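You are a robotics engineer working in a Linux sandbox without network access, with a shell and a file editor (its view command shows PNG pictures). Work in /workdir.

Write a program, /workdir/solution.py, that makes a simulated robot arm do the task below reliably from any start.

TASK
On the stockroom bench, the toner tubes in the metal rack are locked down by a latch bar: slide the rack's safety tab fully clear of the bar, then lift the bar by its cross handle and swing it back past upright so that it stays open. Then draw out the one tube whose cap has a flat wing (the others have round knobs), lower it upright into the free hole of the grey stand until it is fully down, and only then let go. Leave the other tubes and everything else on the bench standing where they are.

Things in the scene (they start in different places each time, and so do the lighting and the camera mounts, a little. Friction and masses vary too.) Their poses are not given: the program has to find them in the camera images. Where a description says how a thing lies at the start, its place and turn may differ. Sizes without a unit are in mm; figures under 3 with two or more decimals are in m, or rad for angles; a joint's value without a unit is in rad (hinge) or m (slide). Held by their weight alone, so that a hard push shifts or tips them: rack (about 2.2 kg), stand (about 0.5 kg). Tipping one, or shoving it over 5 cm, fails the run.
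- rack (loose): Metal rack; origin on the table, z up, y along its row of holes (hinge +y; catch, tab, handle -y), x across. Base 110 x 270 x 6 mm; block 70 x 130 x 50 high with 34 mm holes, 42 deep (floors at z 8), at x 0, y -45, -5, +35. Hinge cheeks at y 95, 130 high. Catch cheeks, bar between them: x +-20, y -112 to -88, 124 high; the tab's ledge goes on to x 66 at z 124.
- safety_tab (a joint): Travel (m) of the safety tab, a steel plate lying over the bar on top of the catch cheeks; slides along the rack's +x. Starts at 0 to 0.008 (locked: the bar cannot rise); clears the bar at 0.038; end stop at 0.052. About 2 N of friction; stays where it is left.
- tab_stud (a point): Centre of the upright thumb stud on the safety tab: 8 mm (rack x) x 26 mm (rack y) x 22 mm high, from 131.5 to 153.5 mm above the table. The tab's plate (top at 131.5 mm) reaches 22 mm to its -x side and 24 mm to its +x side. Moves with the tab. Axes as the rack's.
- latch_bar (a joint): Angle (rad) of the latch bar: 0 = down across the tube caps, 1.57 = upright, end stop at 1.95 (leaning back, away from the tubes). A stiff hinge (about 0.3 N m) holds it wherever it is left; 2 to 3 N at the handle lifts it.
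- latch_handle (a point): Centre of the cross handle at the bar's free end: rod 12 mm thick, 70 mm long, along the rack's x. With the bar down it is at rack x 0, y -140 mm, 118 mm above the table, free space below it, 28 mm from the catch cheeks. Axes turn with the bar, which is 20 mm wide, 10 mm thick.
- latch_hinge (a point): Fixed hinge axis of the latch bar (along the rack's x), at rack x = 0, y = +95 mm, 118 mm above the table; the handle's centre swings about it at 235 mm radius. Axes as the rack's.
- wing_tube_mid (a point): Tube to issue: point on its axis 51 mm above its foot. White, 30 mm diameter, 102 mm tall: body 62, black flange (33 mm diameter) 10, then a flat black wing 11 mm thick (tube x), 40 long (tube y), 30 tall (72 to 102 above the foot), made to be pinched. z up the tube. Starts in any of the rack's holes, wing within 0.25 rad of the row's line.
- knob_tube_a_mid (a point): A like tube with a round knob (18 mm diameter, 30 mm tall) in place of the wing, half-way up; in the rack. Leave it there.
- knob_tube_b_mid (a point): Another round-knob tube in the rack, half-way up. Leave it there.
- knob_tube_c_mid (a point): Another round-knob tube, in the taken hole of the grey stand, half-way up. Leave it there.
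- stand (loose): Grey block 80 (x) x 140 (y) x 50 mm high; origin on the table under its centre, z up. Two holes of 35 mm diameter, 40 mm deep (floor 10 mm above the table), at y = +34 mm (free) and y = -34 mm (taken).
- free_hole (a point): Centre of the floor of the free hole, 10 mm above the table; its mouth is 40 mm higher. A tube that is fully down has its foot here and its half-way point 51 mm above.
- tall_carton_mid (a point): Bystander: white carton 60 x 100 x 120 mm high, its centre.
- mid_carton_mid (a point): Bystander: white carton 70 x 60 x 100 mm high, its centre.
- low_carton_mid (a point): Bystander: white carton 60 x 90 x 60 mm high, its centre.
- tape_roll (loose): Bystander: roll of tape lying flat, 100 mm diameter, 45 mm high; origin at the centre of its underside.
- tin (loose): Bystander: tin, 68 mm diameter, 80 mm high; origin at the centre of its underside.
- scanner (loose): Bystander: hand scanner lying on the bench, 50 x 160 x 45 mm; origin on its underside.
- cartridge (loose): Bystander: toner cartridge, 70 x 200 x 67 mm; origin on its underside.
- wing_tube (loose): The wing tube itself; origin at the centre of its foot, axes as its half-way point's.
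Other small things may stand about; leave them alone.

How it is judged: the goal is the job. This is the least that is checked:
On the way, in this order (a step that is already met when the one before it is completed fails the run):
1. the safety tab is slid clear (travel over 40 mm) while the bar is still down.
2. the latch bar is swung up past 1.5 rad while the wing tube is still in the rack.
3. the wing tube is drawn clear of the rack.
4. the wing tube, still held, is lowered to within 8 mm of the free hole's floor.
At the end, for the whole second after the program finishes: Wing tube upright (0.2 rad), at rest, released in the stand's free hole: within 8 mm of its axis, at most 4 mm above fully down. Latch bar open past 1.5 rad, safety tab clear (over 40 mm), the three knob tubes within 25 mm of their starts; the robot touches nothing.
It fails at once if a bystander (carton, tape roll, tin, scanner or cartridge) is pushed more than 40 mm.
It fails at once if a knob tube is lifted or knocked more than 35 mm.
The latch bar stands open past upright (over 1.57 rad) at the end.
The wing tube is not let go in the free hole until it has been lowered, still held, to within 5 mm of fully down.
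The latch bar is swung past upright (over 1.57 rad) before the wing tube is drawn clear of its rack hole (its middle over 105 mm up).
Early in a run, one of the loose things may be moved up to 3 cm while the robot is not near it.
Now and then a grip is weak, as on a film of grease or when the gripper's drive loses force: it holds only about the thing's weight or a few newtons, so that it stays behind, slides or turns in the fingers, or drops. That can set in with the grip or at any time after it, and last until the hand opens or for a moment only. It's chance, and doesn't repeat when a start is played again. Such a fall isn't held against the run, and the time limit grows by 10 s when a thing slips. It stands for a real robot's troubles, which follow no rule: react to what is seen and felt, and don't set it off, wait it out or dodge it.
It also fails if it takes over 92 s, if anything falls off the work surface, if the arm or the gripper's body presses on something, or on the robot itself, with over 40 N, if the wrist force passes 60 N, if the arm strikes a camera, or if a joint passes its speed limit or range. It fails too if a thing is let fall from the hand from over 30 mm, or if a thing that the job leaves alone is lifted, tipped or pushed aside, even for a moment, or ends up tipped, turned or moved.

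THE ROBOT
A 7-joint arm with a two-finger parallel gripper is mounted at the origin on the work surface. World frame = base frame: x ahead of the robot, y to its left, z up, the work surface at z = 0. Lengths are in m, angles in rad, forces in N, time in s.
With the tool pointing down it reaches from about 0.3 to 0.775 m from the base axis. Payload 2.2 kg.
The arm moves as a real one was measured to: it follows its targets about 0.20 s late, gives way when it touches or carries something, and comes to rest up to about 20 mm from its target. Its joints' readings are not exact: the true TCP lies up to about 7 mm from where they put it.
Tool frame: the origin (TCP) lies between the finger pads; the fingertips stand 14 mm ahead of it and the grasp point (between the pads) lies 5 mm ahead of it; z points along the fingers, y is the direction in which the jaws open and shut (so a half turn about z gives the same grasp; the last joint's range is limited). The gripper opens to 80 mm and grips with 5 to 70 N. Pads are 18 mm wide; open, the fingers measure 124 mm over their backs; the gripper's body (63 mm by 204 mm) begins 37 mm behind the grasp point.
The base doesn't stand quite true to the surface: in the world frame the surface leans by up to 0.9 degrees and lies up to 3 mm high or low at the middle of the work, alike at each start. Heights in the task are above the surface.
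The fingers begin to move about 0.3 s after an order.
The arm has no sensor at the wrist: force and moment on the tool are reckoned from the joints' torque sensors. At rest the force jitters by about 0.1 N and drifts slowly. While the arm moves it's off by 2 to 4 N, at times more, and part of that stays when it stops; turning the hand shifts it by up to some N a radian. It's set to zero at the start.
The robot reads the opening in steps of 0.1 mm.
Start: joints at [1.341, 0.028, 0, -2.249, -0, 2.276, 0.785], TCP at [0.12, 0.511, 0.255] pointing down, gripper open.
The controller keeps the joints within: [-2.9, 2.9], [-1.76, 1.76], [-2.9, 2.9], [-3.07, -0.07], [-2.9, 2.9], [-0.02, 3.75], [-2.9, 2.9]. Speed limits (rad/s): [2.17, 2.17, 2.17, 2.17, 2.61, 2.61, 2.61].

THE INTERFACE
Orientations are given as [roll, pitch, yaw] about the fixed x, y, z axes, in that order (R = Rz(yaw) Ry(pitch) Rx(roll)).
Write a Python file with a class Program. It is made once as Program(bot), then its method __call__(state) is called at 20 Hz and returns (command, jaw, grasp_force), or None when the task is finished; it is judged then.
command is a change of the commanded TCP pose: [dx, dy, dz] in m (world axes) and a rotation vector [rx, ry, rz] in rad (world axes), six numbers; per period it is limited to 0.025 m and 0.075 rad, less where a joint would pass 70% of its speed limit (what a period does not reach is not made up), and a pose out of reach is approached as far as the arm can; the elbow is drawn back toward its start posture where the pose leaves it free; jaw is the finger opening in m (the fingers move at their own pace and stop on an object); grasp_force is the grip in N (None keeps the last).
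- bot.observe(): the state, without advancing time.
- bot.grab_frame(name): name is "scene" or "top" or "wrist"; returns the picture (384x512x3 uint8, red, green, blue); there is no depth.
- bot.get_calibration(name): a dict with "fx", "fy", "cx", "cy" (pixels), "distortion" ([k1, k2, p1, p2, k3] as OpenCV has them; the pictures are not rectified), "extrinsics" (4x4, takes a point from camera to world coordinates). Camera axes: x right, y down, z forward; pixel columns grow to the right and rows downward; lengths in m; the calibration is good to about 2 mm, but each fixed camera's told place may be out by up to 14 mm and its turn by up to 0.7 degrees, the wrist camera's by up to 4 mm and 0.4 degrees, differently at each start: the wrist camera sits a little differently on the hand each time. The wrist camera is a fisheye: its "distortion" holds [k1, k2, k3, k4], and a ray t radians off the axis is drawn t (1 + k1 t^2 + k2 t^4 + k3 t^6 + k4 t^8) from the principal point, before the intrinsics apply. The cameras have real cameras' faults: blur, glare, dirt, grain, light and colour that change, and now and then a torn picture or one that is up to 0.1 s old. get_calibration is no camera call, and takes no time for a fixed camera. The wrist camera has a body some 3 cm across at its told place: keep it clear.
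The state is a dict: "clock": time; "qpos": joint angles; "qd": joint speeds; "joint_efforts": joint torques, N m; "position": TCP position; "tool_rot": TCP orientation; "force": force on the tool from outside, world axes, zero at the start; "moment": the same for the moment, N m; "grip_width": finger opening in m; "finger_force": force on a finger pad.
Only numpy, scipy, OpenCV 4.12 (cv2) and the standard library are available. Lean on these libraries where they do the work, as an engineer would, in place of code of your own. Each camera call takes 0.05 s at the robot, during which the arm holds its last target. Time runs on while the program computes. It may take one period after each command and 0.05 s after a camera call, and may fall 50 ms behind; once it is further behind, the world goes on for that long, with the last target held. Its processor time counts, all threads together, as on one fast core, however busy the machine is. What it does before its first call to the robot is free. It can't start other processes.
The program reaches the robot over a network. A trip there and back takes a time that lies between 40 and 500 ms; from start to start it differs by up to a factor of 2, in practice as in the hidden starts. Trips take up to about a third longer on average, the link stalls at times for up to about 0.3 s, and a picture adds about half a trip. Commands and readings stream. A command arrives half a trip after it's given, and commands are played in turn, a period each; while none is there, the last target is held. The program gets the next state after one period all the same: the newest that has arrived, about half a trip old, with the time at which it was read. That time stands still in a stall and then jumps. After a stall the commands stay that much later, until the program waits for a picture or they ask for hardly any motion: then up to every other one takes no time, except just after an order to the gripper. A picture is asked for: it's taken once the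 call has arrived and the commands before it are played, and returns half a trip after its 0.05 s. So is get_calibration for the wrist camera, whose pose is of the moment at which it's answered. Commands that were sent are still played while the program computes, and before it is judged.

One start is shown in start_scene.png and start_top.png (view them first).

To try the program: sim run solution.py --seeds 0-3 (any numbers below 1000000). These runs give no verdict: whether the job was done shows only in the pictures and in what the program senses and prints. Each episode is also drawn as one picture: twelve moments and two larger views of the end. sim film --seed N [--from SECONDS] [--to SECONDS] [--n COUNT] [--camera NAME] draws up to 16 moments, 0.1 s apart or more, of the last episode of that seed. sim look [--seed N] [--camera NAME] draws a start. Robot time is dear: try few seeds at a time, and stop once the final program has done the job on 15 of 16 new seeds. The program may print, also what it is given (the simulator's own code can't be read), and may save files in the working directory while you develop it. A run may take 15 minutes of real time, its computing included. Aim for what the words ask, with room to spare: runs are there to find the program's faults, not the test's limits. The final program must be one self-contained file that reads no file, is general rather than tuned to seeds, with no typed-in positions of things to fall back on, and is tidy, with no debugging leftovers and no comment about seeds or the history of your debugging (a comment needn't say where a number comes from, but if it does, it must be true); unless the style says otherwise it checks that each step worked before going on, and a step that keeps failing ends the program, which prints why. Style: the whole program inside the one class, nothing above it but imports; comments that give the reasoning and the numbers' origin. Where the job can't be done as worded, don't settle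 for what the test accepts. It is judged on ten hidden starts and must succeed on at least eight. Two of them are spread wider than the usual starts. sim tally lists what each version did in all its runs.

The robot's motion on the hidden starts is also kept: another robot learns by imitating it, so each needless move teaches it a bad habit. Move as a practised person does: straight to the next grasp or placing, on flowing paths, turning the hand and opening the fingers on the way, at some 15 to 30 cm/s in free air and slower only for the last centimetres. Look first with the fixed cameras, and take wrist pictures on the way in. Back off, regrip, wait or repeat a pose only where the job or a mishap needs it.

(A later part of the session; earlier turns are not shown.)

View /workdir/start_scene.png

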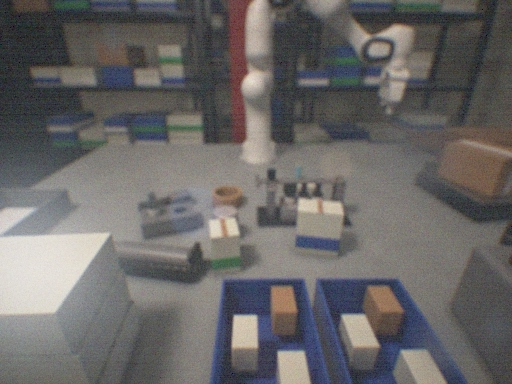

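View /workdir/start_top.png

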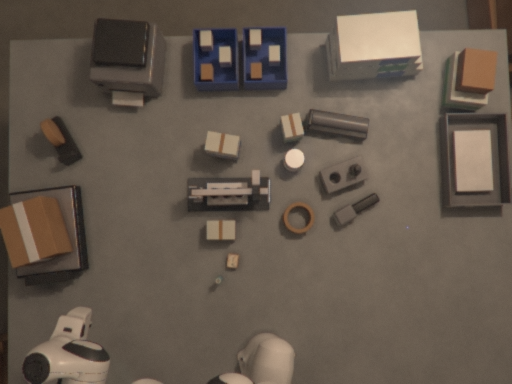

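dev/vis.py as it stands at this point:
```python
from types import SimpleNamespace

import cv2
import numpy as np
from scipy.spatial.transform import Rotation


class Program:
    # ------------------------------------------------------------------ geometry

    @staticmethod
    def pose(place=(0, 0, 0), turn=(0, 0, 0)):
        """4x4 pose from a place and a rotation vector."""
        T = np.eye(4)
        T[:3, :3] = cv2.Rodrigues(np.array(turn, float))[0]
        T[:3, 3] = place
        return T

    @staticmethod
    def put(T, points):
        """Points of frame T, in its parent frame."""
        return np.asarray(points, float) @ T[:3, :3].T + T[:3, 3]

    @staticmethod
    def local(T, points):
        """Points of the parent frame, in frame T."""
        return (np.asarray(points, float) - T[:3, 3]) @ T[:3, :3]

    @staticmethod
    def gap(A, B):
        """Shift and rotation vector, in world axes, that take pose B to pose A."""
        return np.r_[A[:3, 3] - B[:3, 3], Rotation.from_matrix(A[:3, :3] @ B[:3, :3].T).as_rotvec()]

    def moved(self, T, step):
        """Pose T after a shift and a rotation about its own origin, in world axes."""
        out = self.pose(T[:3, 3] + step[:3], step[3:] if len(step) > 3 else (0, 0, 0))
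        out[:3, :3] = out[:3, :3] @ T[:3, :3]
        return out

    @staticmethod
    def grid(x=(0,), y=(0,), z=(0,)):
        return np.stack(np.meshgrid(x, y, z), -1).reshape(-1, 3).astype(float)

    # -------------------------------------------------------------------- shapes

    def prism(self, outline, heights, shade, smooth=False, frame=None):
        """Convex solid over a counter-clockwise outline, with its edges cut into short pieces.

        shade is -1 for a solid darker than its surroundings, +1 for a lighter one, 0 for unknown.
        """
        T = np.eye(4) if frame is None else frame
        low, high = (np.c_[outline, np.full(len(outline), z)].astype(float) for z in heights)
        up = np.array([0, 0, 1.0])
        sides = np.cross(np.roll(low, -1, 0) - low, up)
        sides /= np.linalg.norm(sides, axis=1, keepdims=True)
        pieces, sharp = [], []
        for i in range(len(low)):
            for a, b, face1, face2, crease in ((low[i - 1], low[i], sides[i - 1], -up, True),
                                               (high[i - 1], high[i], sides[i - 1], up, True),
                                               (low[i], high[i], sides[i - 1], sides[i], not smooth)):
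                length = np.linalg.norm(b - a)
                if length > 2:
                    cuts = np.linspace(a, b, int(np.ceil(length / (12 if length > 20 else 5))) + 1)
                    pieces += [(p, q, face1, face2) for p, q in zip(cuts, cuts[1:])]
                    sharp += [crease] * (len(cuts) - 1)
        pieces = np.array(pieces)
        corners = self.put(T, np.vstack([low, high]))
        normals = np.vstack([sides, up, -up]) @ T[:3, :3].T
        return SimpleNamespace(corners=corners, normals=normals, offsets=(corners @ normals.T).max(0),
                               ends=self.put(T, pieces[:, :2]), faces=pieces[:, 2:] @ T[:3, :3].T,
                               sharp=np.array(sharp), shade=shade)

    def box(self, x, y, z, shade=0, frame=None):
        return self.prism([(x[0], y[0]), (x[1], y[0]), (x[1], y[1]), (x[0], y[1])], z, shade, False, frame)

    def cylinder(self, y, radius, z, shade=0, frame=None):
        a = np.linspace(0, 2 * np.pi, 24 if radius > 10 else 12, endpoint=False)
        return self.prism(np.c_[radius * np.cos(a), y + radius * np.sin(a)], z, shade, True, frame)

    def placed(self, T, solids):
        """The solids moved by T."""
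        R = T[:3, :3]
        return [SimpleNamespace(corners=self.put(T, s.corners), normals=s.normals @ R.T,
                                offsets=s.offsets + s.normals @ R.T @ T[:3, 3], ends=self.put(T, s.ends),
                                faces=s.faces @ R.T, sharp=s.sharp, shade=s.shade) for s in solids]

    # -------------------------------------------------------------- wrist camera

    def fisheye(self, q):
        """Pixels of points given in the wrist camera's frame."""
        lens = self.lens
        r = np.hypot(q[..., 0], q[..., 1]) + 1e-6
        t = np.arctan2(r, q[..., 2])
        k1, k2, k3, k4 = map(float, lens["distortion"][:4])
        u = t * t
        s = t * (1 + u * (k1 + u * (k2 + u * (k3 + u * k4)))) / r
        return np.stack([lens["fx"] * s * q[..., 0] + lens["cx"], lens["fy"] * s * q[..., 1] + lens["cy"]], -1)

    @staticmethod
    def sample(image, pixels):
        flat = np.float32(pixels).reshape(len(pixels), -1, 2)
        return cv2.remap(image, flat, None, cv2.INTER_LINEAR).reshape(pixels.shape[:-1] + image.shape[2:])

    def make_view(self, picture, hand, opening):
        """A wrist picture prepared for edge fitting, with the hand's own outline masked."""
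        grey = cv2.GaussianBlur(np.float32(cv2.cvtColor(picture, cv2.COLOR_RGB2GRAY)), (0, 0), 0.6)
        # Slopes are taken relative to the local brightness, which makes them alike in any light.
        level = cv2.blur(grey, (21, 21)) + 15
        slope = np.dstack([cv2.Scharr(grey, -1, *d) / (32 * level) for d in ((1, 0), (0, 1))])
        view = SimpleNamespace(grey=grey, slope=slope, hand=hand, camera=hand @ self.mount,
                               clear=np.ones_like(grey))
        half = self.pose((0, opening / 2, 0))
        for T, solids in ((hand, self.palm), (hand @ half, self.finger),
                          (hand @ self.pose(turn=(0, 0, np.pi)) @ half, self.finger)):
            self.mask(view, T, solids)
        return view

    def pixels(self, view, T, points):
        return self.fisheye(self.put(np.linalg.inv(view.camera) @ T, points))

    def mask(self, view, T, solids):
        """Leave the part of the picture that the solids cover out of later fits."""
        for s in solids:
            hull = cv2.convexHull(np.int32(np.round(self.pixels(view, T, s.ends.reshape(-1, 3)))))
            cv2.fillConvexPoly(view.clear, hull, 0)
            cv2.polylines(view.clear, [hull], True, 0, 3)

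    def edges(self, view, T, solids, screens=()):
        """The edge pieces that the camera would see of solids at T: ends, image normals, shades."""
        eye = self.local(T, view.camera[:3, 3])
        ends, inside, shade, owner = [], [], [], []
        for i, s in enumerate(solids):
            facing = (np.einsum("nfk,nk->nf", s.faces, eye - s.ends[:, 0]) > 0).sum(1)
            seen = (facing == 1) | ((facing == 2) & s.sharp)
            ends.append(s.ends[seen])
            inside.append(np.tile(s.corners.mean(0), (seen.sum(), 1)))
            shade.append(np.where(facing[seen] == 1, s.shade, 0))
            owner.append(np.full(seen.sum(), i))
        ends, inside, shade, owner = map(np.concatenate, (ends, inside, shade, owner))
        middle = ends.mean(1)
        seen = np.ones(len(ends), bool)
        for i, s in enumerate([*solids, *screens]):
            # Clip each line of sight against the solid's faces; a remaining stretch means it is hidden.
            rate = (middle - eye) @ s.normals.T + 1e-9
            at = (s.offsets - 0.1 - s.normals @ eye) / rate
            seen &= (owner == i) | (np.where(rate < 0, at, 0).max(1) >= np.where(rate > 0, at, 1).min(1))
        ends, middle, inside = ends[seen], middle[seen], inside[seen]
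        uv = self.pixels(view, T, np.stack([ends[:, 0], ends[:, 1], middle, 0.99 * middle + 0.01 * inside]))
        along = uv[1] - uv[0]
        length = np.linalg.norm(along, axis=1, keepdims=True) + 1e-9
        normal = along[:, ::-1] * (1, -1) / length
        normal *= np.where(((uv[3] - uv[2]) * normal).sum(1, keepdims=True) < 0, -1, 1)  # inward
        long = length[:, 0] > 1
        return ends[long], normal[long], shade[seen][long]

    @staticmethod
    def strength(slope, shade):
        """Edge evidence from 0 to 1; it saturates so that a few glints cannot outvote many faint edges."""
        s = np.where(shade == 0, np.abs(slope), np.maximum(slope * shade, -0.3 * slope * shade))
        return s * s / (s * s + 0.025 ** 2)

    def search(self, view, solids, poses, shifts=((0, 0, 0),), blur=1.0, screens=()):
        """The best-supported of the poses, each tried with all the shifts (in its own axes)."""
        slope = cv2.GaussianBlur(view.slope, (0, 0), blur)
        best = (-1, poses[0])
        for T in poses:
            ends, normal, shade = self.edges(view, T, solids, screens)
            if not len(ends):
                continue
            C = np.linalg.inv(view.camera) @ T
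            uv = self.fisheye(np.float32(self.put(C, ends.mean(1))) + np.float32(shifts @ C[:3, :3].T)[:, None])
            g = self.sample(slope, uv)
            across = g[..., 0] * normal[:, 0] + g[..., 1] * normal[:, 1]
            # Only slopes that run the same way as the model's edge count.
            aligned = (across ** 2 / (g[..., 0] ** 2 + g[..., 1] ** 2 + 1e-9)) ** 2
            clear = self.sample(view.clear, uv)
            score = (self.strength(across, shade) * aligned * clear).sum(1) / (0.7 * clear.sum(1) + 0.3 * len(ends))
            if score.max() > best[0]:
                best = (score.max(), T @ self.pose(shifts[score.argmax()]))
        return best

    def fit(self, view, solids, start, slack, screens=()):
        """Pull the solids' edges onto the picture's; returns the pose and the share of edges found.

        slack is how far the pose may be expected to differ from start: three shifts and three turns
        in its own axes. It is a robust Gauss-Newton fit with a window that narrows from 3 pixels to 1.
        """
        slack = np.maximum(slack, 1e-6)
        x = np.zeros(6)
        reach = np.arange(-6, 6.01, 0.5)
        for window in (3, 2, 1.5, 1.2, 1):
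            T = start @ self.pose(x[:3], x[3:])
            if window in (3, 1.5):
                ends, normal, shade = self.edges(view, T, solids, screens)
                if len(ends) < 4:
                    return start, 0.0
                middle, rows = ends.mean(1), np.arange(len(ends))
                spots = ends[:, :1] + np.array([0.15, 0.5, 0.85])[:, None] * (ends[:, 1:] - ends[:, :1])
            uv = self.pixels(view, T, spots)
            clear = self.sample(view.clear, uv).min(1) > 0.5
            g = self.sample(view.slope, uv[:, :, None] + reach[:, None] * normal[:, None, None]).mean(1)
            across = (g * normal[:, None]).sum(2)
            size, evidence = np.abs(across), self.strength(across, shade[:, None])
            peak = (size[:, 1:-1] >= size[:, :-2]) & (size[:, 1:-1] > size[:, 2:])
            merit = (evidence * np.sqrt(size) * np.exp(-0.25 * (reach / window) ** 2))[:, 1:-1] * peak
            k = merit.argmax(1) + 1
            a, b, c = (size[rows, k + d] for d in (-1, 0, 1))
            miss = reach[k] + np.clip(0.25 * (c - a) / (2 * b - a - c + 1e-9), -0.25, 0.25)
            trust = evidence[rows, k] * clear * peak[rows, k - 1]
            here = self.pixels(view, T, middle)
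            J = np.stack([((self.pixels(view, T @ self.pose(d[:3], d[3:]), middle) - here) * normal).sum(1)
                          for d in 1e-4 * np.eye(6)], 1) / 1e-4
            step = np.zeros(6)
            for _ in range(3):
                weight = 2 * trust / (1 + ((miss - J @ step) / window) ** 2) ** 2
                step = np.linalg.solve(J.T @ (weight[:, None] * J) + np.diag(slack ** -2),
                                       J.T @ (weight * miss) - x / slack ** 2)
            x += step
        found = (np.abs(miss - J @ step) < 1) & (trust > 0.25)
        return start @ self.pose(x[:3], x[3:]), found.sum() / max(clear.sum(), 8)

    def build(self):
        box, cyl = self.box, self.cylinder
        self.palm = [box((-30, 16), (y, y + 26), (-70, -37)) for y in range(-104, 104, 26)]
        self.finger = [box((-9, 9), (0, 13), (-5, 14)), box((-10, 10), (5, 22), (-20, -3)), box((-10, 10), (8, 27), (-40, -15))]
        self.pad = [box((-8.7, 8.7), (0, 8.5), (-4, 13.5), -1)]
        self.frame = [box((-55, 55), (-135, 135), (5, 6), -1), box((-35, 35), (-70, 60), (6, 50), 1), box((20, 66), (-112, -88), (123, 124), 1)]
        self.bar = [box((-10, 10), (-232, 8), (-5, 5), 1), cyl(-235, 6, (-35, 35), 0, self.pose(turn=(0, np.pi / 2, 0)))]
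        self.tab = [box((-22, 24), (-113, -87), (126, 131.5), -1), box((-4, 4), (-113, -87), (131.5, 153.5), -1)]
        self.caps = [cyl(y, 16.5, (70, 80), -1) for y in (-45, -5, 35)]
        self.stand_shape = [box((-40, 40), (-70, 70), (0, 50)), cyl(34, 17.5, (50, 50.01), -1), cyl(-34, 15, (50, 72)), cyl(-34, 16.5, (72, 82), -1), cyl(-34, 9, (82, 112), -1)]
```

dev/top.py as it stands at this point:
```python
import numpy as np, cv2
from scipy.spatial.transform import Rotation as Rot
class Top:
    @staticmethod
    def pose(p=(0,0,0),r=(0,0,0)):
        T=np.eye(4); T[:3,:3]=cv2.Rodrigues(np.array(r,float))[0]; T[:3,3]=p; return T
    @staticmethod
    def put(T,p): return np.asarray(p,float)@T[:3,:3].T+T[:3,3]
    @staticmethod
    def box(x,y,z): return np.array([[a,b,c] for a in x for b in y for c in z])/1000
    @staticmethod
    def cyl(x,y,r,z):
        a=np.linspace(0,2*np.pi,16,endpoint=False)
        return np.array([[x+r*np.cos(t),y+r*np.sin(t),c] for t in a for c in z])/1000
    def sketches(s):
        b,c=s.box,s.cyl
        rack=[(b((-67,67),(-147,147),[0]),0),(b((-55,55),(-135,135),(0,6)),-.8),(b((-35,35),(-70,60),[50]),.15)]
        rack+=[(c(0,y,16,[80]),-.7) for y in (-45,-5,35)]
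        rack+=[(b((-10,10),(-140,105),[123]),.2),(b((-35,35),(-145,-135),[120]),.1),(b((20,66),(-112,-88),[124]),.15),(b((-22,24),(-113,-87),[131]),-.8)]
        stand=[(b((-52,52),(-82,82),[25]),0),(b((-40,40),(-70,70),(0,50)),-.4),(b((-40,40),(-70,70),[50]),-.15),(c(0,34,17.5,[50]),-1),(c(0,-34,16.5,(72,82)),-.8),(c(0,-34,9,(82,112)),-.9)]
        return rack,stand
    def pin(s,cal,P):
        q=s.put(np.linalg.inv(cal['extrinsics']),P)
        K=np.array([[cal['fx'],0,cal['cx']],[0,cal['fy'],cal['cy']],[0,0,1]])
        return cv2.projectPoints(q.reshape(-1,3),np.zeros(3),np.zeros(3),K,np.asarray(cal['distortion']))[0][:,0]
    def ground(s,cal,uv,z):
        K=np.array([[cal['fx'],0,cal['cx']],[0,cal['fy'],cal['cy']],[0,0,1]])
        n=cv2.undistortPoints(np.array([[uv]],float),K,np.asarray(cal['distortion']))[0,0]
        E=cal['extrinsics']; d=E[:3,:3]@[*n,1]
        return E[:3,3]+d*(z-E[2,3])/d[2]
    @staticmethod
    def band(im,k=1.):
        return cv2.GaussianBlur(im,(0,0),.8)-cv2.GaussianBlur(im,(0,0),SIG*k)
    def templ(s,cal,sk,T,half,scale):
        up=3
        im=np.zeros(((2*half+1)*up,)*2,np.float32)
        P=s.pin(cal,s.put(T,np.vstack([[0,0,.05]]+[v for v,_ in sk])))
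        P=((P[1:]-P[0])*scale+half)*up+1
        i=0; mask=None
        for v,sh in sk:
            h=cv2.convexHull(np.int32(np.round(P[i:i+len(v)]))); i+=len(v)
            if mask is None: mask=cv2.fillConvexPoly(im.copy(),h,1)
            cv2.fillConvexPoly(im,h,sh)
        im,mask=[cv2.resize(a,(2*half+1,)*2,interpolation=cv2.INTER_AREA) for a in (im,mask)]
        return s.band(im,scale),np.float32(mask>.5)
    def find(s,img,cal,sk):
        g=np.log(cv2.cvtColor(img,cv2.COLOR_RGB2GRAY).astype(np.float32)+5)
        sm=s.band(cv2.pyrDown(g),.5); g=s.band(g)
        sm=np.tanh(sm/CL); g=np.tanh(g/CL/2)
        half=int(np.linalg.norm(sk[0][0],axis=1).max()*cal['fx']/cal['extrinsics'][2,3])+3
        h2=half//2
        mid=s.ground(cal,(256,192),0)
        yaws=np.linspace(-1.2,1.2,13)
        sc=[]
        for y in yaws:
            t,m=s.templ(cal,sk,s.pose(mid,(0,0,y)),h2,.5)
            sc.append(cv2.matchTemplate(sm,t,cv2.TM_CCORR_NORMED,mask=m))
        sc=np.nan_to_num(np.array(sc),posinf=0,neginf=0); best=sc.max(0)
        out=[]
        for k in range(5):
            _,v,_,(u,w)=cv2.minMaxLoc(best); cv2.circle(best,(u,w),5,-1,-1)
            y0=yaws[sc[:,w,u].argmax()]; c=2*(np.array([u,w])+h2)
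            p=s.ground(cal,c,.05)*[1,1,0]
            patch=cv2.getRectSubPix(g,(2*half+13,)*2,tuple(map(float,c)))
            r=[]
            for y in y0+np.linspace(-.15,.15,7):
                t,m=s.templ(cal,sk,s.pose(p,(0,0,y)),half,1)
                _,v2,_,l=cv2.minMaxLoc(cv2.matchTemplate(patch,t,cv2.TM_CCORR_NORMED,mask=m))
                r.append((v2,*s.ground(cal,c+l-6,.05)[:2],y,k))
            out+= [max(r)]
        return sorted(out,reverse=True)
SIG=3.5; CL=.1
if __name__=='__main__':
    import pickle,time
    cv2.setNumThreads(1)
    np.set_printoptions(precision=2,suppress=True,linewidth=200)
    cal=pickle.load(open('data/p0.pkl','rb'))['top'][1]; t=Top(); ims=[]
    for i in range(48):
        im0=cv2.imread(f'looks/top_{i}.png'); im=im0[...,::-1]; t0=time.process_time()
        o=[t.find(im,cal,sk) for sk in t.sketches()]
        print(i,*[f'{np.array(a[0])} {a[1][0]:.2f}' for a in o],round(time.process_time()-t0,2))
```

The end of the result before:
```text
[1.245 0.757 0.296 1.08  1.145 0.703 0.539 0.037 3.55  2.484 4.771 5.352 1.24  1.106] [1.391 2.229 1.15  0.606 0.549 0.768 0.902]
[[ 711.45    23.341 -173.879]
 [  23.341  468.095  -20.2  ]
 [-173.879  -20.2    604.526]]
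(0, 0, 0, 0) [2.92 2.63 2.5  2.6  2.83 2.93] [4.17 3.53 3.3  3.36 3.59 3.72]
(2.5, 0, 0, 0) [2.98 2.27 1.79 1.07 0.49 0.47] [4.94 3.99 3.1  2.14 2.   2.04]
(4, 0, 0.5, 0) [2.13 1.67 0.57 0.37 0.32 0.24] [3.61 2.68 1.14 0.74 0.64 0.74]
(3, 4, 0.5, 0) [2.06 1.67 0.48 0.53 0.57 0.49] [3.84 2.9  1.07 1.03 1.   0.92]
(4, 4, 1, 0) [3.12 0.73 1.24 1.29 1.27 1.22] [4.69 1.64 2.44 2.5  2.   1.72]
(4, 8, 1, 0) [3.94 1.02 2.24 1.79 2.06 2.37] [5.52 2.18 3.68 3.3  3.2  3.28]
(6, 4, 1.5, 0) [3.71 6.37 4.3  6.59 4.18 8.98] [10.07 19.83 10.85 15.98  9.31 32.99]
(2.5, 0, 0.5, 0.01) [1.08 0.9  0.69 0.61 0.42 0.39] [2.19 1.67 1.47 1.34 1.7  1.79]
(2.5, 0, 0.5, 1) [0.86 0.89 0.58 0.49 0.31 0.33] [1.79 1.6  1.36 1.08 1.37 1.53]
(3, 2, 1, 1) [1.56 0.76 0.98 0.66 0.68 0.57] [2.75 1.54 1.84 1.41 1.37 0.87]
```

```bash
cd /workdir; mkdir -p parts; python3 - <<'E'
s=open('dev/vis.py').read()
open('parts/5_geom.py','w').write(s[s.index('    # -----'):s.index('    # -------------------------------------------------------------- wrist')].rstrip()+'\n')
open('parts/4_wrist.py','w').write(s[s.index('    # -------------------------------------------------------------- wrist'):s.index('    def build')])
E
cat > parts/0_head.py <<'E'
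from types import SimpleNamespace

import cv2
import numpy as np
from scipy.ndimage import convolve1d
from scipy.spatial.transform import Rotation


class Program:
    """Unlatch the rack, draw the wing tube and stand it in the free hole.

    The top camera finds rack and stand to a few centimetres. Before each contact one wrist picture,
    fitted with a model made from the task's dimensions, brings that to a millimetre or two.

    The jaws stay along the rack's x throughout: that way one pad pushes the stud, the pads pinch the
    handle's ends and serve as its pivot, and they meet the wing's flats, with no turning in between.

    Lengths are in mm inside the program. Steps that take time are generators that yield one command
    per period.
    """

    class Failure(Exception):
        """A step that keeps failing; it ends the program."""

    PERIOD = 0.05
    FAST, NEAR, SLOW = 260, 120, 55     # mm/s: free air, between things, the last centimetres
    GRASP = (0, 0, 5)                   # grasp point in the tool frame
    STIFFNESS = 0.6                     # N/mm at the tool, from a fit to logged free moves
    TRIES = 4

    HINGE, RADIUS = (0, 95, 118), 235
    TAB_GOAL = 48                       # between the 40 asked for and the end stop at 52
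    BAR_GOAL = 1.89                     # 14 mm of arc short of the end stop, so the rack is not shoved
    # Lean of the hand about the jaw axis, away from the hinge. At the handle it keeps the palm off the
    # stud. At the hole nearest the hinge it keeps the wrist camera some 2 cm off the open bar; at the
    # hole nearest the catch the hand leans the other way, again for the stud.
    LATCH_LEAN = 0.3
    HOLE_LEAN = {-45: -0.1, -5: 0.1, 35: 0.35}
    MOUTH = (0, 34, 50)                 # of the stand's free hole

    def __init__(self, bot):
        cv2.setNumThreads(1)
        self.bot = bot
        self.make_shapes()
        self.jaw, self.grip = 80, 30
        self.tab_travel, self.bar_angle = 4.0, 0.0
        self.steps = self.job()

    def __call__(self, state):
        self.read(state)
        try:
            return next(self.steps), self.jaw / 1000, self.grip
        except StopIteration:
            print("Done: latch open, wing tube down in the stand.")
        except self.Failure as why:
            print("Stopped:", why)
        return None

    def read(self, state):
        self.clock = state["clock"]
        self.hand = self.pose(1000 * np.asarray(state["position"]),
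                              Rotation.from_euler("xyz", state["tool_rot"]).as_rotvec())
        self.force = np.asarray(state["force"])
        self.opening = 1000 * state["grip_width"]
        self.squeeze = state["finger_force"]

    def make_shapes(self):
        """Sizes are the task's. The fingers, the hinge cheeks, the bar's tail and the 5 mm offset of
        the rack's base were read off wrist pictures."""
        box, cylinder = self.box, self.cylinder
        self.palm = [box((-30, 16), (y, y + 26), (-70, -37)) for y in range(-104, 104, 26)]
        self.finger = [box((-9, 9), (0, 13), (-5, 14)), box((-10, 10), (5, 22), (-20, -3)),
                       box((-10, 10), (8, 27), (-40, -15))]
        self.pad = [box((-8.7, 8.7), (0, 8.5), (-4, 13.5), -1)]
        self.rack_body = [box((-55, 55), (-140, 130), (5, 6), -1), box((-35, 35), (-70, 60), (6, 50), 1),
                          box((20, 66), (-112, -88), (123, 124), 1),
                          box((-18, -12), (83, 107), (129, 130), 1), box((12, 18), (83, 107), (129, 130), 1)]
        self.flanges = [cylinder(y, 16.5, (70, 80), -1) for y in self.HOLE_LEAN]
        self.bar = [box((-10, 10), (-232, 6), (-5, 5), 1),
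                    cylinder(-self.RADIUS, 6, (-35, 35), 0, self.pose(turn=(0, np.pi / 2, 0)))]
        self.tab = [box((-22, 24), (-113, -87), (126, 131.5), -1), box((-4, 4), (-113, -87), (131.5, 153.5), -1)]
        barrel = [cylinder(0, 15, (0, 62), 1), cylinder(0, 16.5, (62, 72), -1)]
        self.wing_tube = barrel + [box((-5.5, 5.5), (-20, 20), (72, 102), -1)]
        self.knob_tube = barrel + [cylinder(0, 9, (72, 102), -1)]
        self.hole = [cylinder(34, 17.5, (50, 50.01), -1)]
        self.stand_body = ([box((-40, 40), (-70, 70), (0, 50))] + self.hole
                           + self.placed(self.pose((0, -34, 10)), self.knob_tube))

E
cat > parts/1_job.py <<'E'
    # ------------------------------------------------------------------- the job

    def job(self):
        self.start_motion()
        self.calibrate_wrist()
        self.rack, self.stand = self.find_from_above()
        yield from self.reach_rack()
        yield from self.slide_tab()
        yield from self.open_bar()
        yield from self.issue_tube()

    def hand_at(self, frame, point, lean):
        """Hand pose with the grasp point at a point of the frame, jaws along its x, camera towards +y."""
        down = np.array([[0, 1, 0, 0], [1, 0, 0, 0], [0, 0, -1, self.GRASP[2]], [0, 0, 0, 1]])
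        return frame @ self.pose(point, (lean, 0, 0)) @ down

    def bar_pose(self, angle):
        return self.pose(self.HINGE, (-angle, 0, 0))

    def rack_shape(self):
        return (self.rack_body + self.flanges + self.placed(self.bar_pose(self.bar_angle), self.bar)
                + self.placed(self.pose((self.tab_travel, 0, 0)), self.tab))

    def locate(self, view, solids, guess, reach, turn):
        """Pose and share of edges found of a thing that stands within reach (mm) and turn of the guess."""
        span = np.arange(-reach, reach + 1, 4)
        poses = [guess @ self.pose(turn=(0, 0, a)) for a in np.linspace(-turn, turn, 2 * round(turn / 0.05) + 1)]
        _, start = self.search(view, solids, poses, self.grid(span, span))
        # The surface's lean and the joints' errors allow about 0.012 rad of tilt and 5 mm of height.
        return self.fit(view, solids, start, (5, 5, 5, 0.012, 0.012, 0.04))

    def refit_rack(self, view):
        """The joints' errors change with the arm's posture, so each new picture renews the rack's pose."""
        rack, found = self.locate(view, self.rack_shape(), self.rack, 12, 0)
        if found > 0.45:
            self.rack = rack

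    def measure_tab(self, view):
        _, tab = self.search(view, self.tab, [self.rack @ self.pose((x, 0, 0)) for x in (4, 19, 34, 49)],
                             self.grid(range(-7, 8)), 0.6)
        self.tab_travel = self.local(self.rack, tab[:3, 3])[0]

    def reach_rack(self):
        """Go to above the stud and fix the rack's pose with the wrist camera."""
        for _ in range(self.TRIES):
            # The fingertips pass 35 mm over the stud, the highest thing here, wherever the rack really is.
            yield from self.move((self.hand_at(self.rack, (26, -120, 200), self.LATCH_LEAN), self.FAST))
            view = yield from self.look()
            # The top camera may be 3 cm out, and the rack may have been moved 3 cm since.
            rack, found = self.locate(view, self.rack_shape(), self.rack, 60, 0.05)
            if found < 0.55:
                rack, found = self.locate(view, self.rack_shape(), self.rack, 72, 0.35)
            if found > 0.45:
                # Most of the difference is the top camera's error, which the stand shares.
                self.top_error = self.gap(rack, self.rack)[:3] * (1, 1, 0)
                self.stand = self.moved(self.stand, self.top_error)
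                self.rack = rack
                return
        raise self.Failure("the wrist camera does not find the rack where the top camera saw it")

    def slide_tab(self):
        """Push the stud with the inside of one open finger; this needs no grip. Ends above the handle."""
        def at(x, y, z):
            return self.hand_at(self.rack, (x, y, z), self.LATCH_LEAN)

        # The pad is 40 from the hand's middle and the stud's face 4 from its own, so the hand leads the
        # tab by 36. At z 148 the fingertips run 5 above the tab's plate.
        end = self.TAB_GOAL + 36
        way_in = []
        for _ in range(self.TRIES):
            start = min(self.tab_travel, 30) + 36 - 14
            bumped = yield from self.move(*way_in, (at(start, -104, 168), self.NEAR), (at(start, -100, 148), 80),
                                          (at(start + 4, -100, 148), 25), (at(end, -100, 148), self.SLOW),
                                          until=self.pushes(14))
            if not bumped:
                yield from self.settle(2.5, 0.8)
            yield from self.move((self.moved(self.goal, self.rack[:3, :3] @ (-8, -6, 1)), 80),
                                 (self.moved(self.goal, self.rack[:3, :3] @ (-24, -46, 3)), self.NEAR),
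                                 (self.above_handle(), self.NEAR))
            view = yield from self.look()
            self.measure_tab(view)
            self.refit_rack(view)
            self.measure_tab(view)
            if self.tab_travel > 42.5:
                return
            end = min(end + 3, 52 + 36 + 2)
            way_in = [(at(10, -140, 178), self.NEAR)]
        raise self.Failure(f"the safety tab stays at {self.tab_travel:.0f} mm")

    def at_handle(self, angle):
        return self.hand_at(self.rack, self.put(self.bar_pose(angle), (0, -self.RADIUS, 0)), self.LATCH_LEAN)

    def above_handle(self):
        return self.at_handle(self.bar_angle) @ self.pose((0, 0, -35))

    def hand_angle(self):
        """Angle of the grasp point about the hinge."""
        _, y, z = self.local(self.rack, self.put(self.hand, self.GRASP)) - self.HINGE
        return np.arctan2(z, -y)

    def open_bar(self):
        """Pinch the ends of the 70 mm handle and carry it round the hinge."""
        def lost():
            if self.opening > 67:
                self.bar_angle = self.hand_angle()
            return self.opening < 65 or jammed()

        for _ in range(self.TRIES):
            yield from self.settle(2, 0.8)      # the jaws leave only 5 mm at each end
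            bumped = yield from self.move((self.at_handle(self.bar_angle), 70), until=self.pushes(8))
            if not bumped and (yield from self.pinch(70, 25)):
                jammed = self.pushes(18)
                arc = np.linspace(self.bar_angle, self.BAR_GOAL, 31)[1:]
                speeds = np.minimum(180, 70 + 600 * np.minimum(arc - arc[0], arc[-1] - arc).clip(0))
                self.comply(np.eye(3))
                slipped = yield from self.move(*[(self.at_handle(a), v) for a, v in zip(arc, speeds)], until=lost)
                slipped = slipped or (yield from self.wait(0.25, lost))
                self.comply(None)
                if not slipped and self.bar_angle > 1.78:
                    yield from self.open_jaws(80)
                    return
            # The hinge holds the bar where it was left: find it again and go on from there.
            yield from self.open_jaws(80)
            yield from self.move((self.goal @ self.pose((0, 0, -25)), self.NEAR), (self.above_handle(), self.NEAR))
            view = yield from self.look()
            self.measure_bar(view)
            self.refit_rack(view)
            yield from self.move((self.above_handle(), self.NEAR))
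        raise self.Failure(f"the latch bar will not go beyond {self.bar_angle:.2f} rad")

    def measure_bar(self, view):
        _, bar = self.search(view, self.bar, [self.rack @ self.bar_pose(a) for a in np.arange(0, 1.97, 0.02)])
        bar, _ = self.fit(view, self.bar, bar, (2, 0, 0, 0.02, 0, 0))
        self.bar_angle = -Rotation.from_matrix(self.rack[:3, :3].T @ bar[:3, :3]).as_rotvec()[0]

    def find_wing(self, view):
        """Which hole holds the wing tube: the hole's y and the tube's pose."""
        scores = []
        for y in self.HOLE_LEAN:
            poses = [self.rack @ self.pose((0, y, 8), (0, 0, a)) for a in np.linspace(-0.25, 0.25, 7)]
            play = self.grid((-1.5, 0, 1.5), (-1.5, 0, 1.5))
            wing, tube = self.search(view, self.wing_tube[2:], poses, play, 0.5)
            knob, _ = self.search(view, self.knob_tube[2:], poses[3:4], play, 0.5)
            scores.append((wing - knob, y, tube))
        print([(round(s[0], 2), s[1]) for s in scores])
        return max(scores, key=lambda s: s[0])[1:]

    def issue_tube(self):
        over = self.hand_at(self.rack, (20, -20, 165), 0.15)
        yield from self.move((self.moved(self.goal, self.rack[:3, :3] @ (0, -50, 8)), 180), (over, self.FAST),
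                             jaw=(0.3, 36))
        view = yield from self.look()
        self.refit_rack(view)
        self.measure_bar(view)
        y, tube = self.find_wing(view)
        grasp = self.hand_at(tube, (0, 0, 91), self.HOLE_LEAN[y])
        up = self.rack[:3, 2]
        yield from self.move((self.moved(grasp, 28 * up), self.NEAR), (grasp, self.SLOW), until=self.pushes(8))
        if not (yield from self.pinch(11, 40)):
            raise self.Failure("no wing")
        self.held = np.linalg.inv(self.hand) @ tube
        self.held[1, 3] = 0
        hover = self.stand @ self.pose((0, 20, 125)) @ np.linalg.inv(self.held)
        top = self.moved(grasp, 165 * up)
        mid = self.moved(top, self.gap(hover, top) * (0.6, 0.6, 0, 0.6, 0.6, 0.6))
        yield from self.move((self.moved(grasp, 50 * up), 90), (top, self.FAST), (mid, self.FAST), (hover, self.FAST))
        view = yield from self.look()
        print(self.held[:3, 3])
        pivot = self.pose((0, 0, 91))
        shape = self.placed(np.linalg.inv(pivot), self.wing_tube)
        T, found = self.fit(view, shape, view.hand @ self.held @ pivot, (1, 2, 2, 0.03, 0.015, 0.02))
        tube = T @ np.linalg.inv(pivot)
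        self.held = np.linalg.inv(view.hand) @ tube
        print(self.held[:3, 3], found)
        self.mask(view, tube, self.wing_tube)
        self.stand, found = self.locate(view, self.stand_body, self.stand, 44, 0.15)
        self.tip = self.held[:3, 3]
        def at(z):
            return self.stand @ self.pose((0, 34, z)) @ np.linalg.inv(self.held)
        yield from self.move((at(85), self.NEAR), (at(58), 70))
        yield from self.settle(1, 1)
        yield from self.look()
        b = yield from self.move((at(7), 45), until=self.pushes(5))
        yield from self.wait(0.4)
        print(b, self.local(self.stand, self.put(self.hand, self.tip)), self.force)
        yield from self.open_jaws(36)
        yield from self.move((self.moved(self.goal, np.array([0, 0, 60])), self.NEAR))
        yield from self.look()

E
cat > parts/2_motion.py <<'E'
    # -------------------------------------------------------------------- motion

    def start_motion(self):
        self.goal = self.hand.copy()        # where the hand should be
        self.sent = self.hand.copy()        # sum of the commands so far
        self.lagged = [self.hand.copy()] * 2
        self.expected = [self.hand.copy()] * 7
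        self.trail = [(self.clock - self.PERIOD, self.hand)] * 3
        self.trim, self.error = np.zeros(6), np.zeros(6)
        self.tip = self.GRASP               # the point of the tool frame that is steered
        self.comply(None)

    def comply(self, axes):
        """Let the hand give way to forces along some axes (a projection matrix), or along none."""
        self.soft = np.zeros((3, 3)) if axes is None else axes
        self.tare = self.force

    def tick(self):
        """One period's command: the goal plus a PI trim against the joints' friction.

        The hand is compared with where a frictionless arm would be by now (two first-order lags and a
        delay of two to six periods, 0.3 s in all as logged), so the arm's lag does not wind the trim up.
        """
        source = self.goal
        for i in range(2):
            source = self.lagged[i] = self.moved(self.lagged[i], 0.42 * self.gap(source, self.lagged[i]))
        self.expected = self.expected[1:] + [source]
        if self.clock > self.trail[-1][0]:  # a stalled link repeats old readings
            self.trail = self.trail[1:] + [(self.clock, self.hand)]
            tip = self.pose(self.tip)
            error = self.gap(self.expected[0] @ tip, self.hand @ tip)
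            span = self.gap(self.expected[4] @ tip, self.expected[0] @ tip)
            weighted = span * (1, 1, 1, 1e4, 1e4, 1e4)      # turns count at 100 mm radius
            error += span * np.clip(-error @ weighted / (span @ weighted + 1e-9), 0, 1)
            error[:3] += self.soft @ (self.force - self.tare) / self.STIFFNESS
            limit = np.array([6, 6, 6, 0.03, 0.03, 0.03])
            self.error = np.clip(error, -limit, limit)
            rate = np.array([3.5, 3.5, 3.5, 1.5, 1.5, 1.5])
            most = np.array([22, 22, 22, 0.06, 0.06, 0.06])
            self.trim = np.clip(self.trim + self.PERIOD * rate * self.error, -most, most)
        step = self.gap(self.moved(self.goal, self.trim + self.error * (0.5, 0.5, 0.5, 0, 0, 0)), self.sent)
        step /= max(1, np.linalg.norm(step[:3]) / 22, np.linalg.norm(step[3:]) / 0.06)
        self.sent = self.moved(self.sent, step)
        return np.r_[step[:3] / 1000, step[3:]]

    def move(self, *legs, until=None, jaw=None):
        """Run through (pose, speed) legs without stopping; returns True if until() cut that short.

        jaw is (seconds, opening): an order to the fingers on the way.
        """
        start = self.goal
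        knots, times = [np.zeros(6)], [0.0]
        for target, speed in legs:
            knots.append(self.gap(target, start))
            change = knots[-1] - knots[-2]
            # Turning at 0.8 rad/s keeps the wrist joints well inside their speed limits.
            times.append(times[-1] + max(np.linalg.norm(change[:3]) / speed, np.linalg.norm(change[3:]) / 0.8, 1e-3))
        clock = np.arange(-3, np.ceil(times[-1] / self.PERIOD) + 4) * self.PERIOD
        path = np.array([np.interp(clock, times, k) for k in np.transpose(knots)])
        window = np.hanning(9)[1:-1]        # rounds start, corners and end over 0.35 s
        for i, offset in enumerate(convolve1d(path, window / window.sum(), mode="nearest").T[1:]):
            if until and until():
                self.halt()
                return True
            if jaw and i * self.PERIOD >= jaw[0]:
                self.jaw = jaw[1]
            self.goal = self.moved(start, offset)
            yield self.tick()
        return False

    def halt(self):
        """Take the goal back to where the hand is, so that it stops pressing."""
        self.goal = self.hand.copy()
        self.lagged, self.expected = [self.goal] * 2, [self.goal] * 7

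    def pushes(self, newtons):
        """A test for a change of the force on the hand, from now on, by more than this."""
        tare = self.force
        return lambda: np.linalg.norm(self.force - tare) > newtons

    def wait(self, seconds, until=None):
        """Hold the goal; returns True as soon as until() holds."""
        for _ in range(round(seconds / self.PERIOD)):
            if until and until():
                return True
            yield self.tick()
        return False

    def off_goal(self):
        return self.put(self.goal, self.tip) - self.put(self.hand, self.tip)

    def settle(self, tolerance, seconds):
        return (yield from self.wait(seconds, lambda: np.linalg.norm(self.off_goal()) < tolerance))

    def pinch(self, width, newtons):
        """Close on a thing of known width; returns whether it is in the fingers."""
        # The fingers start 0.3 s after the order, by when the lagging arm has arrived.
        self.jaw, self.grip = max(0, width - 15), newtons
        yield from self.wait(1.6, lambda: self.opening < width - 4 or (self.squeeze > 3 and self.opening < width + 2))
        yield from self.wait(0.1)
        return abs(self.opening - width) < 3

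    def open_jaws(self, width):
        enough = min(width - 2, self.opening + 12)
        self.jaw = width
        if not (yield from self.wait(2, lambda: self.opening > enough)):
            raise self.Failure("the fingers do not open")

    def look(self):
        """Take a wrist picture once the hand is slow enough for one 0.1 s old to be within about 1 mm."""
        def slow():
            then, before = self.trail[1]
            return (self.clock > self.trail[-1][0] and np.linalg.norm(self.off_goal()) < 8
                    and np.linalg.norm(self.gap(self.hand, before) * (1, 1, 1, 100, 100, 100)) < 14 * (self.clock - then))

        yield from self.wait(1.2, slow)
        picture = self.bot.grab_frame("wrist")
        self.read(self.bot.observe())
        return self.make_view(picture, self.hand, self.opening)

E
cat > parts/3_top.py <<'E'
    # ---------------------------------------------------------------- top camera

    def top_pixels(self, points):
        return cv2.projectPoints(self.local(self.top.pose, points), np.zeros(3), np.zeros(3),
                                 self.top.matrix, self.top.distortion)[0][:, 0]

    def top_place(self, pixel, height):
        """The point of the bench under what the top camera shows at a pixel, at that height."""
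        ray = cv2.undistortPoints(np.array([[pixel]], float), self.top.matrix, self.top.distortion)[0, 0]
        eye, ray = self.top.pose[:3, 3], self.top.pose[:3, :3] @ (*ray, 1)
        return (eye + ray * (height - eye[2]) / ray[2]) * (1, 1, 0)

    def top_picture(self):
        """Log brightness, in which a shadow or a change of light only adds a constant."""
        return np.log(np.float32(cv2.cvtColor(self.bot.grab_frame("top"), cv2.COLOR_RGB2GRAY)) + 5)

    @staticmethod
    def band_pass(image, scale):
        """Keeps detail of a hole's size; drops grain and broad shadows."""
        return cv2.GaussianBlur(image, (0, 0), 0.8) - cv2.GaussianBlur(image, (0, 0), 3.5 * scale)

    def match(self, image, sketch, T, half, scale, mask_layer=0):
        """Correlation of the image with the sketch as it would look at T, inside one layer's outline."""
        uv = self.top_pixels(self.put(T, np.vstack([(0, 0, 50)] + [s.corners for s, _ in sketch])))
        uv = np.int32(np.round(3 * ((uv[1:] - uv[0]) * scale + half) + 1))      # drawn 3 times as fine
        outlines = [cv2.convexHull(p) for p in np.split(uv, np.cumsum([len(s.corners) for s, _ in sketch])[:-1])]
        drawing, mask = np.zeros((2, 6 * half + 3, 6 * half + 3), np.float32)
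        cv2.fillConvexPoly(mask, outlines[mask_layer], 1)
        for outline, (_, shade) in zip(outlines, sketch):
            cv2.fillConvexPoly(drawing, outline, shade)
        drawing, mask = (cv2.resize(a, (2 * half + 1,) * 2, interpolation=cv2.INTER_AREA) for a in (drawing, mask))
        score = cv2.matchTemplate(image, self.band_pass(drawing, scale), cv2.TM_CCORR_NORMED,
                                  mask=np.float32(mask > 0.5))
        return np.nan_to_num(score, posinf=0, neginf=0)

    def spot(self, picture, sketch):
        """Score and pose of the sketch's best match: over the whole picture at half size, then closely."""
        coarse = np.tanh(self.band_pass(cv2.pyrDown(picture), 0.5) / 0.1)
        fine = np.tanh(self.band_pass(picture, 1) / 0.2)
        half = int(np.linalg.norm(sketch[0][0].corners, axis=1).max() * self.top.matrix[0, 0] / self.top.pose[2, 3]) + 3
        middle = self.top_place(self.top.matrix[:2, 2], 0)
        yaws = np.linspace(-1.2, 1.2, 13)
        scores = np.array([self.match(coarse, sketch, self.pose(middle, (0, 0, a)), half // 2, 0.5) for a in yaws])
        peaks = scores.max(0)
        found = []
        for _ in range(4):
            u, v = cv2.minMaxLoc(peaks)[3]
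            cv2.circle(peaks, (u, v), 5, -1, -1)
            centre = 2.0 * (np.array([u, v]) + half // 2)
            patch = cv2.getRectSubPix(fine, (2 * half + 13,) * 2, tuple(centre))
            for yaw in yaws[scores[:, v, u].argmax()] + np.linspace(-0.15, 0.15, 7):
                T = self.pose(self.top_place(centre, 50), (0, 0, yaw))
                # The face with the holes counts a second time: it tells the stand from the scanner.
                _, score, _, at = cv2.minMaxLoc(sum(self.match(patch, sketch, T, half, 1, i) for i in (0, 2)) / 2)
                found.append((score, self.pose(self.top_place(centre + at - 6, 50), (0, 0, yaw))))
        self.dbg = found
        return max(found, key=lambda f: f[0])

    def find_from_above(self):
        """Rough poses of rack and stand."""
        told = self.bot.get_calibration("top")
        self.top = SimpleNamespace(pose=self.in_mm(told["extrinsics"]), distortion=np.asarray(told["distortion"]),
                                   matrix=np.array([[told["fx"], 0, told["cx"]], [0, told["fy"], told["cy"]], [0, 0, 1]]))
        for _ in range(self.TRIES):
            self.bench = self.top_picture()
            (rack_score, rack), (stand_score, stand) = (self.spot(self.bench, s) for s in self.sketches)
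            if rack_score > 0.5 and stand_score > 0.5:
                return rack, stand
        raise self.Failure(f"the top camera does not show rack and stand (matches {rack_score:.2f}, {stand_score:.2f})")

    def make_sketches(self):
        """Rack and stand from above: layers from the bench up, with their log brightness against it."""
        box, cylinder = self.box, self.cylinder
        base, block, ledge = self.rack_body[:3]
        bar, handle = self.placed(self.bar_pose(0), self.bar)
        rack = [(box((-67, 67), (-152, 142), (0, 1)), 0), (base, -0.8), (block, 0.15),
                *[(flange, -0.7) for flange in self.flanges], (bar, 0.2), (handle, 0.1), (ledge, 0.15),
                (self.tab[0], -0.8)]
        stand = [(box((-52, 52), (-82, 82), (25, 26)), 0), (self.stand_body[0], -0.4),
                 (box((-38, 38), (-68, 68), (49, 50)), -0.15), (self.hole[0], -1),
                 (cylinder(-34, 16.5, (72, 82)), -0.8), (cylinder(-34, 9, (82, 112)), -0.9)]
        self.sketches = rack, stand

E
python3 - <<'E'
def sub(f,a,b):
    s=open(f).read(); assert a in s,a; open(f,'w').write(s.replace(a,b,1))
sub('parts/0_head.py','        self.make_shapes()\n','        self.make_shapes()\n        self.make_sketches()\n')
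sub('parts/5_geom.py','    @staticmethod\n    def put(','''    @staticmethod
    def in_mm(extrinsics):
        T = np.array(extrinsics, float)
        T[:3, 3] *= 1000
        return T

    @staticmethod
    def put(''')
sub('parts/4_wrist.py','    def fisheye(','''    def calibrate_wrist(self):
        """The camera's told place may be 4 mm out; the dark pads, whose place is known, show by how much."""
        self.lens = self.bot.get_calibration("wrist")
        self.mount = np.linalg.inv(self.hand) @ self.in_mm(self.lens["extrinsics"])
        pads = self.placed(self.pose((0, min(self.opening, 80) / 2, 0)), self.pad)
        pads += self.placed(self.pose(turn=(0, 0, np.pi)), pads)
        span = range(-4, 5)
        for _ in range(self.TRIES):
            view = self.make_view(self.bot.grab_frame("wrist"), np.eye(4), self.opening)
            view.clear[:] = 1
            _, seen = self.search(view, pads, [np.eye(4)], self.grid(span, span, span), 0.6)
            seen, found = self.fit(view, pads, seen, (3, 3, 3, 0, 0, 0))
            if found > 0.4:
                self.mount = np.linalg.inv(seen) @ self.mount
                return
        print("The pads are not clear in the wrist picture; using the camera's told place.")

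    def fisheye(''')
E
cat > dev/hook.py <<'E'

import pickle,time,sys
Base=Program
class Program(Base):
    def __init__(s,bot):
        np.set_printoptions(precision=1,suppress=True,linewidth=200)
        s.log=[];s.views=[];s.tops=[];super().__init__(bot)
    def where(s):
        f=sys._getframe(2);n=[]
        while f and f.f_code.co_name!='job' and len(n)<8: n.append(f.f_code.co_name);f=f.f_back
        return '/'.join(n[::-1])
    def read(s,st): s.st=st;super().read(st)
    def tick(s):
        r=super().tick();s.log.append(dict(st=s.st,goal=s.goal,sent=s.sent,hand=s.hand,trim=s.trim,err=s.error,rack=s.rack,stand=s.stand,jaw=s.jaw,tip=s.tip,w=s.where()));return r
    def top_picture(s):
        p=super().top_picture();s.tops.append((p,s.hand,s.st));return p
    def make_view(s,p,h,o):
        s.views.append(dict(im=p,hand=h,opening=o,mount=s.mount,t=s.clock,w=s.where(),fits=[],**{k:getattr(s,k,None) for k in ('rack','stand','held','bar_angle','tab_travel')}));return super().make_view(p,h,o)
    def fit(s,v,sol,start,*a,**k):
        T,q=super().fit(v,sol,start,*a,**k);s.views[-1]['fits'].append((sol,T,q,s.where()))
        if VERB: print(f'{s.clock:.1f}',s.where(),T[:3,3],Rotation.from_matrix(T[:3,:3]).as_euler('xyz')*1000,round(q,2))
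        return T,q
    def measure_tab(s,v): super().measure_tab(v);print('tab',round(s.tab_travel,1),end='; ')
    def measure_bar(s,v,*a): b=s.bar_angle;r=super().measure_bar(v,*a);print('bar',round(b,2),'->',round(s.bar_angle,2));return r
    def __call__(s,st):
        try: r=super().__call__(st)
        except Exception as e:
            import traceback;print(traceback.format_exc());r=None
        if not hasattr(s,'name'): s.name=f'data/r_{int(time.time()*10)%10**7}_{int(s.top.pose[0,3]*10)%1000}.pkl';print(s.name)
        if r is None or len(s.log)%100==0: pickle.dump(dict(log=s.log,views=s.views,tops=s.tops,top=s.top,lens=s.lens,top_error=getattr(s,'top_error',0)),open(s.name,'wb'))
        return r
VERB=1
E
cat > mk.sh <<'E'
cd /workdir; cat parts/*.py > solution.py; cat solution.py dev/hook.py > dev/run.py
E
sh mk.sh; cat > dev/tt.py <<'E'
import sys;sys.path.insert(0,'.')
from solution import *
import pickle,time
cal=pickle.load(open('data/p0.pkl','rb'))['top'][1]
class B:
    def get_calibration(s,n):return cal
    def grab_frame(s,n):return s.im
b=B();P=Program(b)
for i in range(48):
    b.im=cv2.imread(f'looks/top_{i}.png')[...,::-1].copy();r,s=P.find_from_above()
    d=P.dbg;a=max(f[0] for f in d);o=max([f[0] for f in d if np.linalg.norm(f[1][:3,3]-s[:3,3])>25]);rs=P.spot(P.bench,P.sketches[0])[0]
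    print(i,r[:2,3].round(),f'{rs:.2f}',s[:2,3].round(),f'{a:.2f} {o:.2f}',end=' | ' if i%3<2 else '\n')
E
python3 dev/tt.py; sim run dev/run.py --seeds 0
```

```text
0 [482. 166.] 0.85 [ 422. -356.] 0.70 0.51 | 1 [495. 112.] 0.83 [ 570. -237.] 0.73 0.62 | 2 [560. 238.] 0.83 [ 464. -312.] 0.71 0.57
3 [564.  70.] 0.85 [ 647. -274.] 0.70 0.48 | 4 [559. 140.] 0.83 [ 477. -254.] 0.70 0.56 | 5 [525. 276.] 0.81 [ 566. -292.] 0.74 0.56
6 [496. 264.] 0.86 [ 495. -332.] 0.76 0.52 | 7 [493. 283.] 0.86 [ 638. -245.] 0.73 0.61 | 8 [452. 273.] 0.89 [ 419. -352.] 0.66 0.54
9 [635.  69.] 0.78 [ 484. -235.] 0.68 0.52 | 10 [614. 225.] 0.81 [ 575. -363.] 0.76 0.64 | 11 [472.  74.] 0.84 [ 430. -218.] 0.72 0.58
12 [630. 235.] 0.84 [ 560. -256.] 0.68 0.53 | 13 [626. 136.] 0.79 [ 504. -409.] 0.80 0.61 | 14 [677. 110.] 0.79 [ 496. -313.] 0.68 0.50
15 [567. 286.] 0.86 [ 541. -259.] 0.63 0.43 | 16 [499. 204.] 0.81 [ 501. -361.] 0.72 0.49 | 17 [596.  25.] 0.87 [ 371. -357.] 0.70 0.50
18 [627. 225.] 0.85 [ 465. -229.] 0.70 0.54 | 19 [584. 146.] 0.83 [ 558. -202.] 0.69 0.49 | 20 [565.  95.] 0.87 [ 503. -239.] 0.67 0.53
21 [523. 318.] 0.84 [ 428. -394.] 0.77 0.57 | 22 [569. 171.] 0.83 [ 510. -409.] 0.70 0.54 | 23 [515. 219.] 0.85 [ 461. -305.] 0.68 0.56
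24 [622.  95.] 0.77 [ 559. -411.] 0.75 0.53 | 25 [632.  69.] 0.81 [ 452. -251.] 0.66 0.58 | 26 [591. 155.] 0.84 [ 539. -182.] 0.70 0.60
27 [608. 270.] 0.80 [ 607. -373.] 0.69 0.47 | 28 [502. 213.] 0.85 [ 510. -223.] 0.69 0.57 | 29 [460. 169.] 0.87 [ 387. -326.] 0.75 0.63
30 [497.  92.] 0.83 [ 486. -290.] 0.68 0.54 | 31 [613. 143.] 0.83 [ 548. -250.] 0.69 0.55 | 32 [509. 277.] 0.77 [ 630. -345.] 0.81 0.57
33 [554. 270.] 0.80 [ 563. -330.] 0.74 0.63 | 34 [473. 188.] 0.86 [ 604. -370.] 0.65 0.50 | 35 [452. 289.] 0.88 [ 544. -291.] 0.69 0.56
36 [488. 137.] 0.88 [ 551. -195.] 0.72 0.50 | 37 [526. 114.] 0.86 [ 563. -266.] 0.73 0.54 | 38 [522.  45.] 0.86 [ 417. -234.] 0.69 0.54
39 [546. 153.] 0.78 [ 410. -320.] 0.65 0.50 | 40 [588. 168.] 0.82 [ 512. -307.] 0.84 0.63 | 41 [562. 191.] 0.87 [ 477. -299.] 0.78 0.61
42 [643. 187.] 0.83 [ 602. -283.] 0.69 0.40 | 43 [569. 165.] 0.87 [ 532. -220.] 0.65 0.59 | 44 [557. 248.] 0.78 [ 397. -307.] 0.74 0.60
45 [516.  76.] 0.86 [ 533. -381.] 0.74 0.51 | 46 [652. 174.] 0.82 [ 511. -351.] 0.77 0.57 | 47 [527. 172.] 0.85 [ 598. -318.] 0.73 0.52
seed 0: ran (27.68 s, 0.33 s of it while the program computed)
  peaks (forces smoothed over 0.04 s; joint_speed as a share of its limit): {'wrist_N': 19.48, 'joint_speed': 0.42}
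  printed:
    0.0 calibrate_wrist [-1.9  0.9 -2.3] [ 0. -0. -0.] 0.73
    data/r_2163869_320.pkl
    3.6 reach_rack/locate [478.5 153.5   0.3] [ -30.7   -8.1 -352.7] 0.73
    tab 15.0; 7.5 slide_tab/refit_rack/locate [479.  156.   -1.2] [ -33.3   -7.  -343.8] 0.73
    tab 46.0; 15.0 issue_tube/refit_rack/locate [484.8 146.1  -0.7] [ -48.7  -27.2 -342.3] 0.53
    15.0 issue_tube/measure_bar/measure_bar [515.6 241.9 112.5] [-190.6  -27.2 -342.3] 0.29
    bar 1.85 -> 0.14
    [(np.float64(-0.03), -45), (np.float64(0.14), -5), (np.float64(-0.08), 35)]
    [-10.1   0.   97.1]
    21.4 issue_tube [ 421.3 -349.3  217.4] [  61.4   24.6 -153.4] 0.66
    [-6.  -2.6 97.6] 0.66
    21.4 issue_tube/locate [ 413.4 -366.2    3. ] [  -0.8    2.3 -176.5] 0.84
    True [-0.9 33.9 44.5] [-0.9  1.8 -0.2]
    Done: latch open, wing tube down in the stand.
seed 0 drawn, picture: /workdir/pics/film_4_0.png
1 run
```

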